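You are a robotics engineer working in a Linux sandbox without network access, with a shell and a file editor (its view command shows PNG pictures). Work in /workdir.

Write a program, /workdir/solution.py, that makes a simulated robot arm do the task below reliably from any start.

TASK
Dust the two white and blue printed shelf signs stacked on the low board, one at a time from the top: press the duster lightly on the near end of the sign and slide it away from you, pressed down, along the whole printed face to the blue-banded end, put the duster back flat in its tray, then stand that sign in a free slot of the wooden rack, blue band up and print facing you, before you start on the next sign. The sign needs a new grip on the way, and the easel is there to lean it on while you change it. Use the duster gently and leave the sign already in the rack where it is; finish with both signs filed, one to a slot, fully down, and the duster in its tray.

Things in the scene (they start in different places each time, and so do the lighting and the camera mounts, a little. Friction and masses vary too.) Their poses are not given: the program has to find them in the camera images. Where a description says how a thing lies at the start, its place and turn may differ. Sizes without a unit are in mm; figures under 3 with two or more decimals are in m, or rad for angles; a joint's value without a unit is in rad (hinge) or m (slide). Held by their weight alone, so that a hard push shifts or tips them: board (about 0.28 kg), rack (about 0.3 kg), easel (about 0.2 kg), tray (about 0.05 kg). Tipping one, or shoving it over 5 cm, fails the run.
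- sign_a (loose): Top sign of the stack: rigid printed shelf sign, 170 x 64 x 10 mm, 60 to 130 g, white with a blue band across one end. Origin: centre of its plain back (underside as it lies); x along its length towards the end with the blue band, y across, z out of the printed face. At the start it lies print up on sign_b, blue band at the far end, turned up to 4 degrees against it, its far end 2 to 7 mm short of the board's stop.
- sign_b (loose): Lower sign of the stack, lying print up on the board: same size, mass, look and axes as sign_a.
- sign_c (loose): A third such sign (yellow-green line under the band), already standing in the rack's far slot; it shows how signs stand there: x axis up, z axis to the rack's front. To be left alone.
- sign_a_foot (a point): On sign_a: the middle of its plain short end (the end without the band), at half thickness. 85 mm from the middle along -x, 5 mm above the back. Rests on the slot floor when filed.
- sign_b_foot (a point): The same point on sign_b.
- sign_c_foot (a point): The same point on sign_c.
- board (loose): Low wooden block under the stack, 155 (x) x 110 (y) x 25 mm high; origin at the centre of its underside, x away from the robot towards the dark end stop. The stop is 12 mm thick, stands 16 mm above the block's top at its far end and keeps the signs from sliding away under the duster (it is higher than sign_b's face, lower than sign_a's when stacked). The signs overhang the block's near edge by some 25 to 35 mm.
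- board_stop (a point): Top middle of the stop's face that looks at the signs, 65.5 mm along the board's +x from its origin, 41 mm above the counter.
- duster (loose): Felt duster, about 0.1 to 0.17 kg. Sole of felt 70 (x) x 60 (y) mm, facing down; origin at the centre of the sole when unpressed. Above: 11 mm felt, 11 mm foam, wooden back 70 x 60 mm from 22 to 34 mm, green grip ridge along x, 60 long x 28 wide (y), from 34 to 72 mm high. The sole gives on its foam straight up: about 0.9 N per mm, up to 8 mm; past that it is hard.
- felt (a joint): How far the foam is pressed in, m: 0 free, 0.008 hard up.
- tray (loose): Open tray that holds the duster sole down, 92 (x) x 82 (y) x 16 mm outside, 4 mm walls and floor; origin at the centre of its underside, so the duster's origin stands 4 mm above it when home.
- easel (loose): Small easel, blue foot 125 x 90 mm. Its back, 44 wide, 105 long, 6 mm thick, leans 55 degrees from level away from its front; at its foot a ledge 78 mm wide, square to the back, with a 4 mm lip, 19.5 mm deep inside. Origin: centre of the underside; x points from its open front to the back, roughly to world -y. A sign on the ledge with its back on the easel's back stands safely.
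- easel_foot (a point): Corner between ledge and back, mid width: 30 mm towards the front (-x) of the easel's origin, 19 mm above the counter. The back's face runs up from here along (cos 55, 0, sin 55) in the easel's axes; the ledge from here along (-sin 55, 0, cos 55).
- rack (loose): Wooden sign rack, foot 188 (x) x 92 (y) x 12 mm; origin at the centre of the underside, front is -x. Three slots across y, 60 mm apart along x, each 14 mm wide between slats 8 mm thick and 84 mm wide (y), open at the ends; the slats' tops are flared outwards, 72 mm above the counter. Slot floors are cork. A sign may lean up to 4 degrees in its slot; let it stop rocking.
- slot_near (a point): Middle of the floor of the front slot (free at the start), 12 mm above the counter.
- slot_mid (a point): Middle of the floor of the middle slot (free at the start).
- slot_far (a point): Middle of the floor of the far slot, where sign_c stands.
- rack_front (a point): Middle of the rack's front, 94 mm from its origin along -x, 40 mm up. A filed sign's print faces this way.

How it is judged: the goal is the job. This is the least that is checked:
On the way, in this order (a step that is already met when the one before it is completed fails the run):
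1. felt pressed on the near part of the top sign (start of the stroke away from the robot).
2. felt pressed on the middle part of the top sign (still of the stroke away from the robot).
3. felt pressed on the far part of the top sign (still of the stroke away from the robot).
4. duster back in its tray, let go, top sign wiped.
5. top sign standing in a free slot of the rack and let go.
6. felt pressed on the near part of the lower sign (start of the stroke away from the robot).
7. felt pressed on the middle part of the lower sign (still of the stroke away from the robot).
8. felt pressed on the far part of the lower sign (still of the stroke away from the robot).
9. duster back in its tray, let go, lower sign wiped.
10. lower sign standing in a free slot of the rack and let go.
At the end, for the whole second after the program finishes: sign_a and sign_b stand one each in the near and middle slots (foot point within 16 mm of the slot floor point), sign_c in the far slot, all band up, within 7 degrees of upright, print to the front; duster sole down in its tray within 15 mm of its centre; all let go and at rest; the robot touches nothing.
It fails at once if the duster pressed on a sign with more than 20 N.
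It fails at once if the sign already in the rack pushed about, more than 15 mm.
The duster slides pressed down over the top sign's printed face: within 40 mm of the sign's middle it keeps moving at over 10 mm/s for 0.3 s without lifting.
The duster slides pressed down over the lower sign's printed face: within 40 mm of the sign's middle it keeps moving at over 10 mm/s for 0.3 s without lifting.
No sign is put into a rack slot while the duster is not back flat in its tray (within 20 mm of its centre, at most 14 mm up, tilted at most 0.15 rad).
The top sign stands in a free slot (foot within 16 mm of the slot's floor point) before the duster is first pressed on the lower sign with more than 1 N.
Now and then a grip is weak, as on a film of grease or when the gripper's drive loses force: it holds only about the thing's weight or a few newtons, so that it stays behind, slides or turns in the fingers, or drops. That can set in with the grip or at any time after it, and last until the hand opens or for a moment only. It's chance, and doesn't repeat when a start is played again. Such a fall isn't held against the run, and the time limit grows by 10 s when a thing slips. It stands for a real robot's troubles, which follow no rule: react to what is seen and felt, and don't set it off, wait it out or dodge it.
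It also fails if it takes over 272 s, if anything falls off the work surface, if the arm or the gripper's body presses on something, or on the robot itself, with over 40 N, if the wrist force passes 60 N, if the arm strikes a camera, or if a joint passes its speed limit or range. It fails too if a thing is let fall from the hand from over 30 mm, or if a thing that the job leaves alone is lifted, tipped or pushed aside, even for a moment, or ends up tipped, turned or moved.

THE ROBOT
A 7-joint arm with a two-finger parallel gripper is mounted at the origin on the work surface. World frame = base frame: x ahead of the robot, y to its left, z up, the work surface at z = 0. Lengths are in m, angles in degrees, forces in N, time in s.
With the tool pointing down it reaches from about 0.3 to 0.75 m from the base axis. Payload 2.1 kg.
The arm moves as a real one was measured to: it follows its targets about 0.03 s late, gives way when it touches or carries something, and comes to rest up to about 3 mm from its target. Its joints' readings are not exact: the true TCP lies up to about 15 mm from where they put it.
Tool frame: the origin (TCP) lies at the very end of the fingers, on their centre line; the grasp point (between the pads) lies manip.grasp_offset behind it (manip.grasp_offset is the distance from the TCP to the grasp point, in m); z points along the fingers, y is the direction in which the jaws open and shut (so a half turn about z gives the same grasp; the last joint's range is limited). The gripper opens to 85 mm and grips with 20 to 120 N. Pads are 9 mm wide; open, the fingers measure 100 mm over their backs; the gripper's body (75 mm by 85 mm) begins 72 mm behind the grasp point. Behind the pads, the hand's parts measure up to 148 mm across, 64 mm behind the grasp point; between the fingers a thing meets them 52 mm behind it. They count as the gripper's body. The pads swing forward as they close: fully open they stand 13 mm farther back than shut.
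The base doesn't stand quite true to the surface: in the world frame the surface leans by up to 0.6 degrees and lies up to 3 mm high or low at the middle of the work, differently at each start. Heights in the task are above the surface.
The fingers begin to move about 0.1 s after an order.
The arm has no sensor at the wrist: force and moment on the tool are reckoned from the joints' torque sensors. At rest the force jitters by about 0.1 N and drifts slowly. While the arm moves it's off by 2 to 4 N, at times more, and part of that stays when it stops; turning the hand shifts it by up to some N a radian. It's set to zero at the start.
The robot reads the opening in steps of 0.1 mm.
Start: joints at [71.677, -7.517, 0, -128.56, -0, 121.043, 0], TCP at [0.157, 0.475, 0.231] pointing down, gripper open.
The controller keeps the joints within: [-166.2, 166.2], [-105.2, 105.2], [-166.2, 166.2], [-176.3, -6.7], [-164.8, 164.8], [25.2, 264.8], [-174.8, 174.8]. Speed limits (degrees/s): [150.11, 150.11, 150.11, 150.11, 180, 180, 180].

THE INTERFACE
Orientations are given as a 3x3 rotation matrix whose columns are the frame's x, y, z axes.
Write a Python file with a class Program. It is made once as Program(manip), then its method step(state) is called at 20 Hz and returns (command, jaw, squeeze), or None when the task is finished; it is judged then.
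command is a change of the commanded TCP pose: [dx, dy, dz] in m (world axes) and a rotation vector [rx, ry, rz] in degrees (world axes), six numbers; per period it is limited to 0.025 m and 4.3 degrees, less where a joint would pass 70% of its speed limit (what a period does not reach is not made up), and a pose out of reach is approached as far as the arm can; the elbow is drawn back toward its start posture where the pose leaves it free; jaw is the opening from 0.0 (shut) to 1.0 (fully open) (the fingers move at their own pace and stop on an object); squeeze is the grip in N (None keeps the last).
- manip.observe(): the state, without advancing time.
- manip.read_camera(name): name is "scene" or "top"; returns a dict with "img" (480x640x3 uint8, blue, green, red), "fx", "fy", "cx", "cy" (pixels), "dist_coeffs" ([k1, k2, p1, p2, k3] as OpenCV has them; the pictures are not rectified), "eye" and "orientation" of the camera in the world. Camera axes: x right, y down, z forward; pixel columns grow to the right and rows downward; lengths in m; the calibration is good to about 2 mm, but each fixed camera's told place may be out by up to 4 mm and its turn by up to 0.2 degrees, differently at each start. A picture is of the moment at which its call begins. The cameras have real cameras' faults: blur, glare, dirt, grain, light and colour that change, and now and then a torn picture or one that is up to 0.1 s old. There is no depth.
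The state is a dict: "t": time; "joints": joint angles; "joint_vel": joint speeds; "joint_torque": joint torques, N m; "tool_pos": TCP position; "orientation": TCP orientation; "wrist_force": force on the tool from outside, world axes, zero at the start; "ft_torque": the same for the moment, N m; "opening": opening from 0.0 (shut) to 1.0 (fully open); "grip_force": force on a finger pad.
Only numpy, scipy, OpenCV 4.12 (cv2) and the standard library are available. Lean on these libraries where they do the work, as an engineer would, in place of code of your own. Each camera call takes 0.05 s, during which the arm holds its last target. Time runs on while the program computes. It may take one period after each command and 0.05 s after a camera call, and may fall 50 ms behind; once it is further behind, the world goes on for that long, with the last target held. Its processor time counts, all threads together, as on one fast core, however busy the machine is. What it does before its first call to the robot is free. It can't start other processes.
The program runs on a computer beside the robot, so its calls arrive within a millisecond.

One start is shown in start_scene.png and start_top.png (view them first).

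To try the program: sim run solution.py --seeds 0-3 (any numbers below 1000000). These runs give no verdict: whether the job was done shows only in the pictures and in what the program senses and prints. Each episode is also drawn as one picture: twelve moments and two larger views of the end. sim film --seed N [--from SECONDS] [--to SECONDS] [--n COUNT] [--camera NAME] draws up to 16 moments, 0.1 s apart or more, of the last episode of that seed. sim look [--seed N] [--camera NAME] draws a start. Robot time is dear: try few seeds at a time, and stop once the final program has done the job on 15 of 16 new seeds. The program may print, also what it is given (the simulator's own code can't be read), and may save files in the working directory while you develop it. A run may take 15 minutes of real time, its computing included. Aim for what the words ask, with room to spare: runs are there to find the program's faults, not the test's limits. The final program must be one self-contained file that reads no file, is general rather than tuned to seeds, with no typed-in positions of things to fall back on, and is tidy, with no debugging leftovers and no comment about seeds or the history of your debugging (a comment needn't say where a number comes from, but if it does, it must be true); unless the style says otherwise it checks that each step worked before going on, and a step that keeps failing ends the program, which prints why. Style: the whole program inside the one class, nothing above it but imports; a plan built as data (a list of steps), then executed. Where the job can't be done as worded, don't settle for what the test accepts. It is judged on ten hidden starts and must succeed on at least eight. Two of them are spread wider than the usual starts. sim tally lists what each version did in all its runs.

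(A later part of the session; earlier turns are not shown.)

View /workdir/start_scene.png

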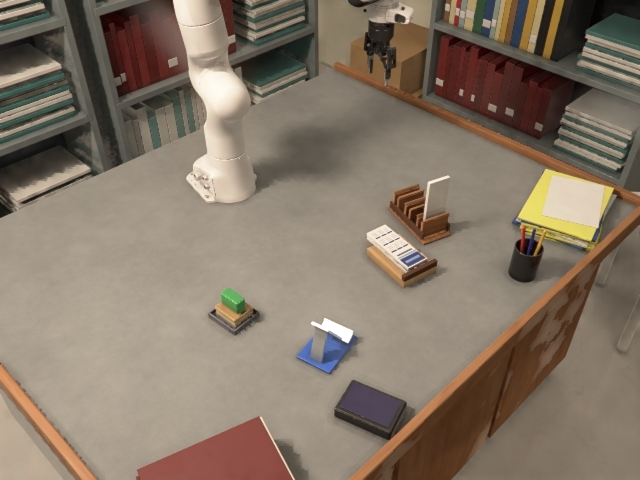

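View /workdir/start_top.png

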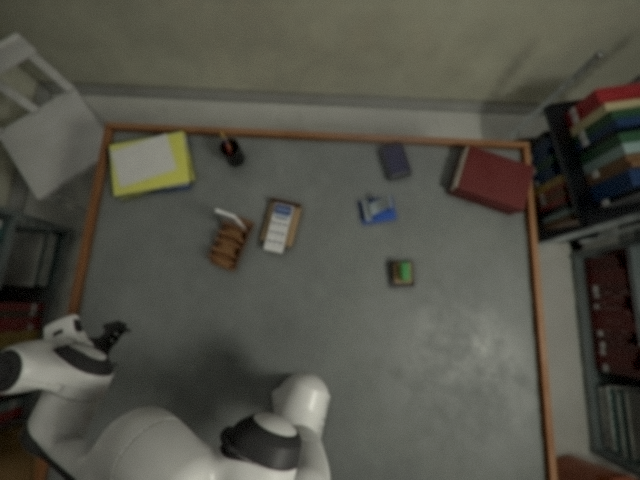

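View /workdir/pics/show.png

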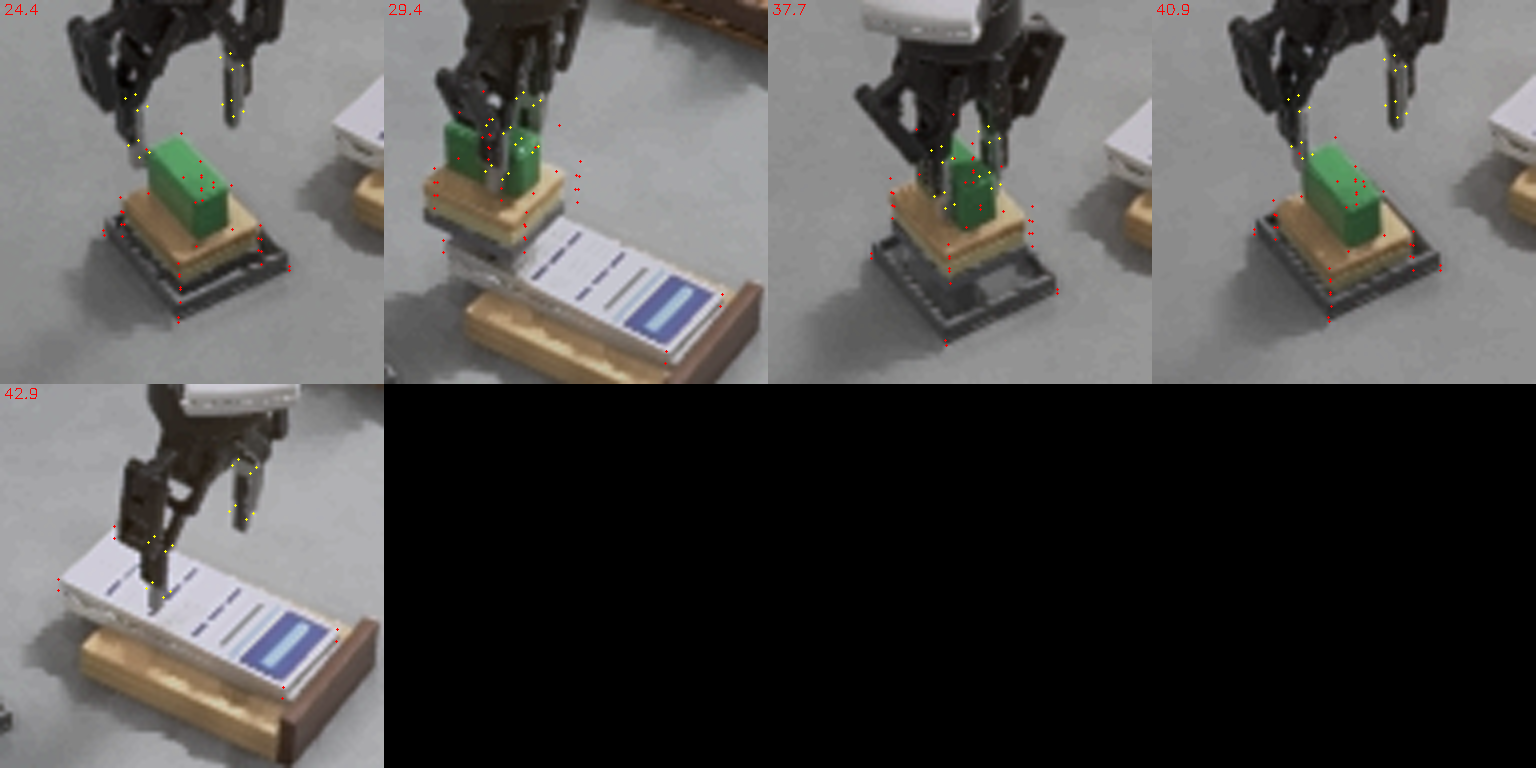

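```bash
cd /workdir; cat > dev/lg.py <<'E'
import sys,pickle,numpy as np
np.set_printoptions(precision=1,suppress=True,linewidth=200)
log=pickle.load(open(f'data/r{sys.argv[1]}.pkl','rb'))[0]
lo,hi,k=map(float,sys.argv[2:5])
for tag,st,T,A,h in [l for l in log if lo<=l[1]['t']<=hi][::int(k)]:
    print('%.2f'%st['t'],tag[-22:],T[:3,3]*1000,(T-A)[:3,3]*1000,'F',st['wrist_force'],'g %.1f %.1f'%(st['opening']*85,st['grip_force']))
E
python3 dev/lg.py 2 24.4 47.3 4; sim film --seed 2 --from 25 --to 47 --n 12
```

```text
24.43 take_duster/move [ 514.3 -105.4  102.2] [-0.  -1.1  0.5] F [-1.1 -1.7  1.2] g 60.0 0.0
24.85 take_duster/move [ 513.3 -104.7  100.2] [-1.  -0.3  7.9] F [-1.1 -2.4  2.1] g 60.0 0.0
25.05 take_duster/move [ 513.1 -104.4   83.6] [-1.2  0.1  9.1] F [-1.3 -1.8 -0.9] g 60.0 0.0
25.25 take_duster/move [ 513.2 -104.3   63.6] [-1.1  0.4  8. ] F [-1.1 -1.1 -1.3] g 60.0 0.0
25.45 take_duster/move [ 513.4 -104.3   47.6] [-0.9  0.5  4. ] F [-2.4 -1.  -0.8] g 60.0 0.0
25.65 rasp/grasp/settle/wait [ 513.8 -104.5   42.4] [-0.5  0.3  0.4] F [-2.  -1.7  1.1] g 60.0 0.0
25.85 ter/grasp/grasp/settle [ 514.1 -104.7   42.6] [-0.2  0.1  0.6] F [-2.1 -1.8  0.8] g 60.0 0.0
26.05 asp/grasp/fingers/wait [ 514.3 -104.6   42.2] [-0.   0.2  0.2] F [-1.1 -1.7  1.1] g 60.0 0.0
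26.25 asp/grasp/fingers/wait [ 514.1 -104.9   41.9] [-0.2 -0.1 -0.1] F [-1.3 -2.3  0.9] g 46.6 0.0
26.45 asp/grasp/fingers/wait [ 514.3 -104.7   41.9] [-0.   0.1 -0.1] F [-1.4 -1.9  1.3] g 26.3 51.2
26.65 take_duster/move [ 515.  -105.3   43.9] [ 0.7 -0.4 -8.4] F [-2.2 -2.9 -1.5] g 26.7 36.7
26.85 take_duster/move [ 514.8 -105.7   62.4] [ 0.5 -0.9 -8.6] F [-2.3 -2.6  0.6] g 26.0 55.6
27.05 dust/travel/move [ 514.  -105.3   77.7] [-0.3 -0.5 -0.2] F [-1.6 -2.1 -0.8] g 26.0 55.6
27.25 dust/travel/move [ 514.6 -105.7   82. ] [  0.3  -0.9 -12.7] F [-2.  -1.9 -3.5] g 26.0 55.6
27.45 dust/travel/move [ 514.4 -105.5  104.5] [-0.3 -1.9  1.9] F [-1.6 -2.7  1. ] g 26.0 55.7
27.65 dust/travel/move [515.3 -95.  101.3] [ -6.8 -16.8  -2.5] F [-2.2 -3.9 -1.2] g 26.0 55.7
27.85 dust/travel/move [530.  -48.4 104.8] [ -6.3 -18.1  -1.1] F [-1.9 -2.9 -1.8] g 26.0 55.7
28.05 dust/travel/move [544.4   2.9 106.4] [ -6.  -14.7  -1.7] F [-0.8 -1.  -3.4] g 26.0 55.7
28.25 dust/travel/move [555.5  40.1 108.1] [-2.5 -3.  -1.2] F [-1.7 -1.4 -1.4] g 26.0 55.8
28.45 dust/look/settle/wait [557.9  45.3 108.4] [-0.4  1.1 -0.9] F [-0.9 -1.7 -1.6] g 26.0 55.8
28.65 dust/look/settle [557.7  43.6 108.6] [-0.6 -0.6 -0.7] F [ 0.3 -2.6 -1.2] g 26.0 55.8
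28.85 dust/look/settle [558.3  44.4 109.9] [0.  0.2 0.6] F [ 0.7 -2.2 -0. ] g 26.0 55.8
29.05 dust/look/settle [557.9  43.8 108.9] [-0.4 -0.4 -0.5] F [-0.1 -2.1 -1. ] g 26.0 55.8
29.25 dust/look/wait [558.5  44.6 109.3] [ 0.2  0.4 -0. ] F [-0.6 -2.4 -1. ] g 26.0 55.8
29.72 dust/move [558.4  44.  109.2] [-0.3 -0.9  3.4] F [-1.4 -2.4 -0.9] g 26.0 55.8
29.92 dust/move [559.8  45.7  98.9] [-1.1 -0.9  7.2] F [-2.  -2.3 -1.4] g 26.0 55.8
30.12 dust/slide [561.6  46.9  87.7] [ 0.6  0.1 -1.3] F [-1.5 -2.1 -0.6] g 26.0 55.9
30.32 dust/slide [561.6  46.3  88.7] [ 0.6 -0.4  2. ] F [-1.3 -1.4 -1. ] g 26.0 55.9
30.52 dust/slide [561.1  46.4  86.8] [ 0.1 -0.3  2.4] F [-1.5 -1.4  0.7] g 26.0 55.9
30.72 dust/slide [561.3  46.4  85.1] [ 0.2 -0.3  3.1] F [-1.7 -1.7  1.7] g 26.0 56.0
30.92 dust/settle/wait [561.3  46.4  83.5] [ 0.2 -0.3  3.2] F [-1.5 -2.1  3. ] g 26.0 56.2
31.12 dust/settle [561.2  46.4  82.8] [ 0.1 -0.3  2.5] F [-1.8 -2.3  3.6] g 26.0 56.2
31.32 dust/settle [561.   46.4  80.7] [-0.1 -0.3  0.4] F [-2.1 -2.5  4.7] g 26.0 56.4
31.52 dust/slide [564.3  47.2  80.8] [-4.6 -0.1  0.5] F [-2.4 -1.6  3.4] g 26.0 56.5
31.72 dust/slide [573.   48.1  80. ] [-3.7  0.1 -0.3] F [-3.  -0.7  5.1] g 26.0 56.5
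31.92 dust/slide [580.7  48.7  80.8] [-3.8  0.   0.5] F [-3.3 -0.7  5. ] g 26.0 56.5
32.12 dust/slide [588.6  49.3  80.6] [-3.8  0.   0.3] F [-3.8 -1.2  4.2] g 26.0 56.5
32.32 dust/slide [596.4  49.9  80.7] [-3.8  0.   0.4] F [-2.9 -1.2  4.1] g 26.0 56.5
32.52 dust/slide [604.2  50.6  80.7] [-3.8  0.   0.3] F [-4.5 -1.8  5.4] g 26.0 56.5
32.72 dust/slide [612.   51.3  80.7] [-3.9  0.1  0.4] F [-4.1 -1.3  5.7] g 26.0 56.5
32.92 dust/slide [619.8  51.9  80.7] [-3.9  0.1  0.4] F [-4.1 -1.3  5.7] g 26.0 56.5
33.12 dust/slide [627.6  52.6  80.7] [-3.9  0.1  0.4] F [-3.9 -1.5  5.8] g 26.0 56.5
33.32 dust/slide [635.4  53.2  80.7] [-3.9  0.1  0.4] F [-4.  -1.8  5.8] g 26.0 56.5
33.52 dust/slide [643.3  53.9  80.7] [-3.9  0.1  0.4] F [-3.9 -1.2  4.9] g 26.0 56.5
33.72 dust/slide [651.1  54.5  80.7] [-4.   0.1  0.4] F [-3.8 -2.1  6.2] g 26.0 56.5
33.92 dust/slide [658.9  55.2  80.7] [-4.   0.1  0.4] F [-3.6 -2.5  5.6] g 26.0 56.5
34.12 dust/wait [666.7  55.8  80.7] [-2.   0.3  0.4] F [-2.2 -2.1  5. ] g 26.0 56.5
34.32 dust/slide [668.9  56.   80.5] [ 0.2  0.5 -0.5] F [-2.2 -2.3  4.6] g 26.0 56.6
34.52 dust/slide [668.9  56.   81.8] [ 0.2  0.5 -2. ] F [-2.1 -2.4  3.4] g 26.0 56.5
34.72 dust/slide [669.2  56.   84.1] [ 0.5  0.5 -2.7] F [-2.2 -2.   1.2] g 26.0 56.3
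34.92 dust/slide [669.4  56.   86.1] [ 0.7  0.5 -3.5] F [-2.  -2.5 -0.3] g 26.0 56.1
35.12 dust/move [669.7  56.   88.5] [ 1.   0.5 -9.6] F [-1.9 -2.2 -2.7] g 26.0 55.9
35.32 dust/move [670.4  55.9 104.2] [ 1.7  0.4 -6.1] F [ 0.6 -1.3 -1.7] g 26.0 55.8
35.52 urn_duster/travel/move [666.4  53.  107.8] [ 8.6  9.  -2. ] F [ 0.3 -1.3 -2. ] g 26.0 55.8
35.72 urn_duster/travel/move [645.   27.4 104.9] [16.8 14.6 -3.4] F [ 0.3 -0.2 -2.5] g 26.0 55.8
35.92 urn_duster/travel/move [606.5 -13.3 105.2] [17.9 15.7 -1.2] F [-0.2 -1.2 -2. ] g 26.0 55.7
36.12 urn_duster/travel/move [565.5 -56.4 102.1] [15.  12.8 -2.4] F [-2.1 -0.5 -1.3] g 26.0 55.8
36.32 urn_duster/travel/move [532.7 -89.7 101.2] [ 7.7  6.3 -2.1] F [-1.7 -1.  -1.5] g 26.0 55.8
36.52 urn_duster/travel/move [ 518.6 -103.4  100. ] [-0.2 -0.8 -1.9] F [-3.2 -2.2 -1.1] g 26.0 55.8
36.72 urn_duster/travel/move [ 518.4 -101.1   92.7] [-0.3  1.5  9.9] F [-0.6 -1.2  1.4] g 26.0 55.8
36.92 uster/look/settle/wait [ 518.4 -102.5   67.6] [-0.4  0.2 -6.2] F [-0.9 -1.7 -3.3] g 26.0 55.8
37.12 urn_duster/look/settle [ 520.3 -102.    71.6] [ 1.5  0.6 -2.2] F [-0.4 -0.  -1. ] g 26.0 55.9
37.32 urn_duster/look/settle [ 518.3 -102.5   73. ] [-0.5  0.2 -0.8] F [-0.6 -0.3 -1.6] g 26.0 55.7
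37.52 urn_duster/look/settle [ 519.  -102.2   73.7] [ 0.2  0.5 -0.1] F [-0.6  0.3 -1.3] g 26.0 55.7
37.72 return_duster/move [ 518.7 -103.2   73.6] [-0.3 -0.1  0.6] F [-0.4 -0.2 -0.7] g 26.0 55.7
38.15 return_duster/move [ 518.4 -104.3   69.7] [-3.4  2.1  6.8] F [-1.4 -0.8 -0.1] g 26.0 55.8
38.35 return_duster/slide [ 521.2 -107.2   58.9] [-0.9 -0.5  1.2] F [-1.5 -1.3 -1.7] g 26.0 55.7
38.55 return_duster/slide [ 521.4 -106.3   56.3] [-0.7  0.4  4.7] F [-1.5 -1.  -0.5] g 26.0 55.7
38.75 return_duster/slide [ 521.5 -106.8   48.6] [-0.6 -0.   2.9] F [-1.4 -0.4 -0.7] g 26.0 55.7
38.95 rn_duster/release/wait [ 521.8 -106.7   44.5] [-0.3  0.   1.8] F [-1.1 -0.   1.3] g 26.0 55.9
39.15 r/release/fingers/wait [ 521.8 -106.7   44.2] [-0.3  0.1  1.6] F [-1.4  0.4  1.8] g 26.0 55.9
39.35 r/release/fingers/wait [ 521.9 -106.8   44.2] [-0.2 -0.1  1.6] F [-1.3 -0.2  0.7] g 54.3 0.0
39.55 rn_duster/release/move [ 521.9 -106.8   44.2] [-0.2 -0.1 -0.7] F [-1.2 -0.3  0.4] g 60.0 0.0
39.75 rn_duster/release/move [ 523.5 -107.2   51.7] [ 1.5 -0.5 -9.5] F [-1.4 -1.2 -0.9] g 60.0 0.0
39.95 rn_duster/release/move [ 522.9 -106.9   76.7] [ 1.1 -0.3 -7.4] F [-2.2 -1.1 -0.2] g 60.0 0.0
40.15 rn_duster/release/move [ 522.5 -106.8   97.1] [ 0.8 -0.2 -3.2] F [-0.7 -2.6 -0.5] g 60.0 0.0
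40.35 uster/look/settle/wait [ 522.  -106.7  104.7] [ 0.3 -0.1  2. ] F [-0.5 -2.5 -0.1] g 60.0 0.0
40.55 urn_duster/look/settle [ 521.6 -106.6  103.8] [-0.  -0.   1.1] F [-0.8 -2.  -0.4] g 60.0 0.0
40.75 eturn_duster/look/wait [ 521.4 -106.5  102.8] [-0.2  0.1  0.2] F [-1.3 -1.9 -0.6] g 60.0 0.0
41.18 take_flat/travel/move [ 521.8 -105.4  102.7] [-4.8 -7.4  1.2] F [-1.9 -2.6 -0.4] g 60.0 0.0
41.38 take_flat/travel/move [535.1 -80.4  99.4] [-11.2 -16.7   2.7] F [-2.5 -2.7 -0.1] g 84.9 0.0
41.58 take_flat/travel/move [561.9 -33.3  91.7] [-12.1 -17.5   1.8] F [-0.8 -0.8 -1.1] g 85.0 0.0
41.78 take_flat/travel/move [589.4  14.6  85.3] [ -9.5 -12.8   1.3] F [-1.3 -1.7 -1.1] g 85.0 0.0
41.98 take_flat/travel/move [608.5  46.3  80.2] [-3.2 -3.1 -0.7] F [-2.1  0.3 -1.1] g 85.0 0.0
42.18 take_flat/travel/move [612.7  51.1  79.5] [0.5 0.7 1.7] F [-1.5 -0.6  0.5] g 85.0 0.0
42.38 _flat/look/settle/wait [611.5  49.2  75.8] [-0.7 -1.2 -0.5] F [-0.9 -1.   1.3] g 85.0 0.0
42.58 take_flat/look/settle [612.   49.8  75.4] [-0.2 -0.6 -0.8] F [-0.3 -1.3  1.8] g 85.0 0.0
42.78 take_flat/look/wait [612.4  50.1  76.4] [ 0.2 -0.3  0.1] F [-0.8 -1.5  1.3] g 85.0 0.0
43.23 take_flat/move [612.2  50.5  76.3] [ 0.1 -0.   5.4] F [-0.8 -1.9  1.5] g 85.0 0.0
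43.43 take_flat/move [611.3  50.1  62.9] [-0.9  0.2  9.9] F [ 0.2 -0.4  1.3] g 85.0 0.0
43.63 take_flat/move [611.8  49.5  42.2] [-0.4  0.1  2.3] F [-0.5 -1.  -0.2] g 85.0 0.0
43.83 take_flat/slide [612.1  49.4  38.7] [-0.1 -0.1  2.4] F [-0.6 -0.7  1.4] g 85.0 0.0
44.03 take_flat/slide [612.   49.4  35.2] [-0.3 -0.1  3. ] F [-0.4 -1.4  0.3] g 85.0 0.0
44.23 rasp/grasp/settle/wait [612.3  49.4  32.4] [ 0.1 -0.1  1.2] F [-0.3 -1.6 -0.6] g 85.0 0.0
44.43 lat/grasp/grasp/settle [612.3  49.4  32.3] [ 0.  -0.1  1.1] F [-0.7 -1.9  1.3] g 85.0 0.9
44.63 lat/grasp/grasp/settle [612.3  49.4  32.2] [ 0.  -0.1  1. ] F [-1.1 -1.9  3.5] g 85.0 1.9
44.83 lat/grasp/grasp/settle [612.3  49.4  32.1] [-0.  -0.   0.9] F [-1.9 -2.1  5.5] g 85.0 3.0
45.03 lat/grasp/grasp/settle [612.3  49.4  32. ] [-0.  -0.   0.8] F [-2.5 -2.4  7.6] g 85.0 3.9
45.23 asp/grasp/fingers/wait [613.3  51.1  33.7] [1.1 1.7 2.5] F [-3.5  0.7 13.5] g 79.2 6.7
45.43 asp/grasp/fingers/wait [615.8  54.2  41.5] [ 3.6  4.7 10.3] F [-5.2  4.5 31.8] g 49.4 16.7
45.63 asp/grasp/fingers/wait [616.9  51.   44.7] [ 4.7  1.5 13.4] F [-5.1 -0.8 38.4] g 19.6 20.0
45.83 asp/grasp/fingers/wait [617.   52.4  44.7] [ 4.8  3.  13.4] F [-3.4  0.4 31.2] g 0.1 16.0
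picture: /workdir/pics/part_1_2.png
```

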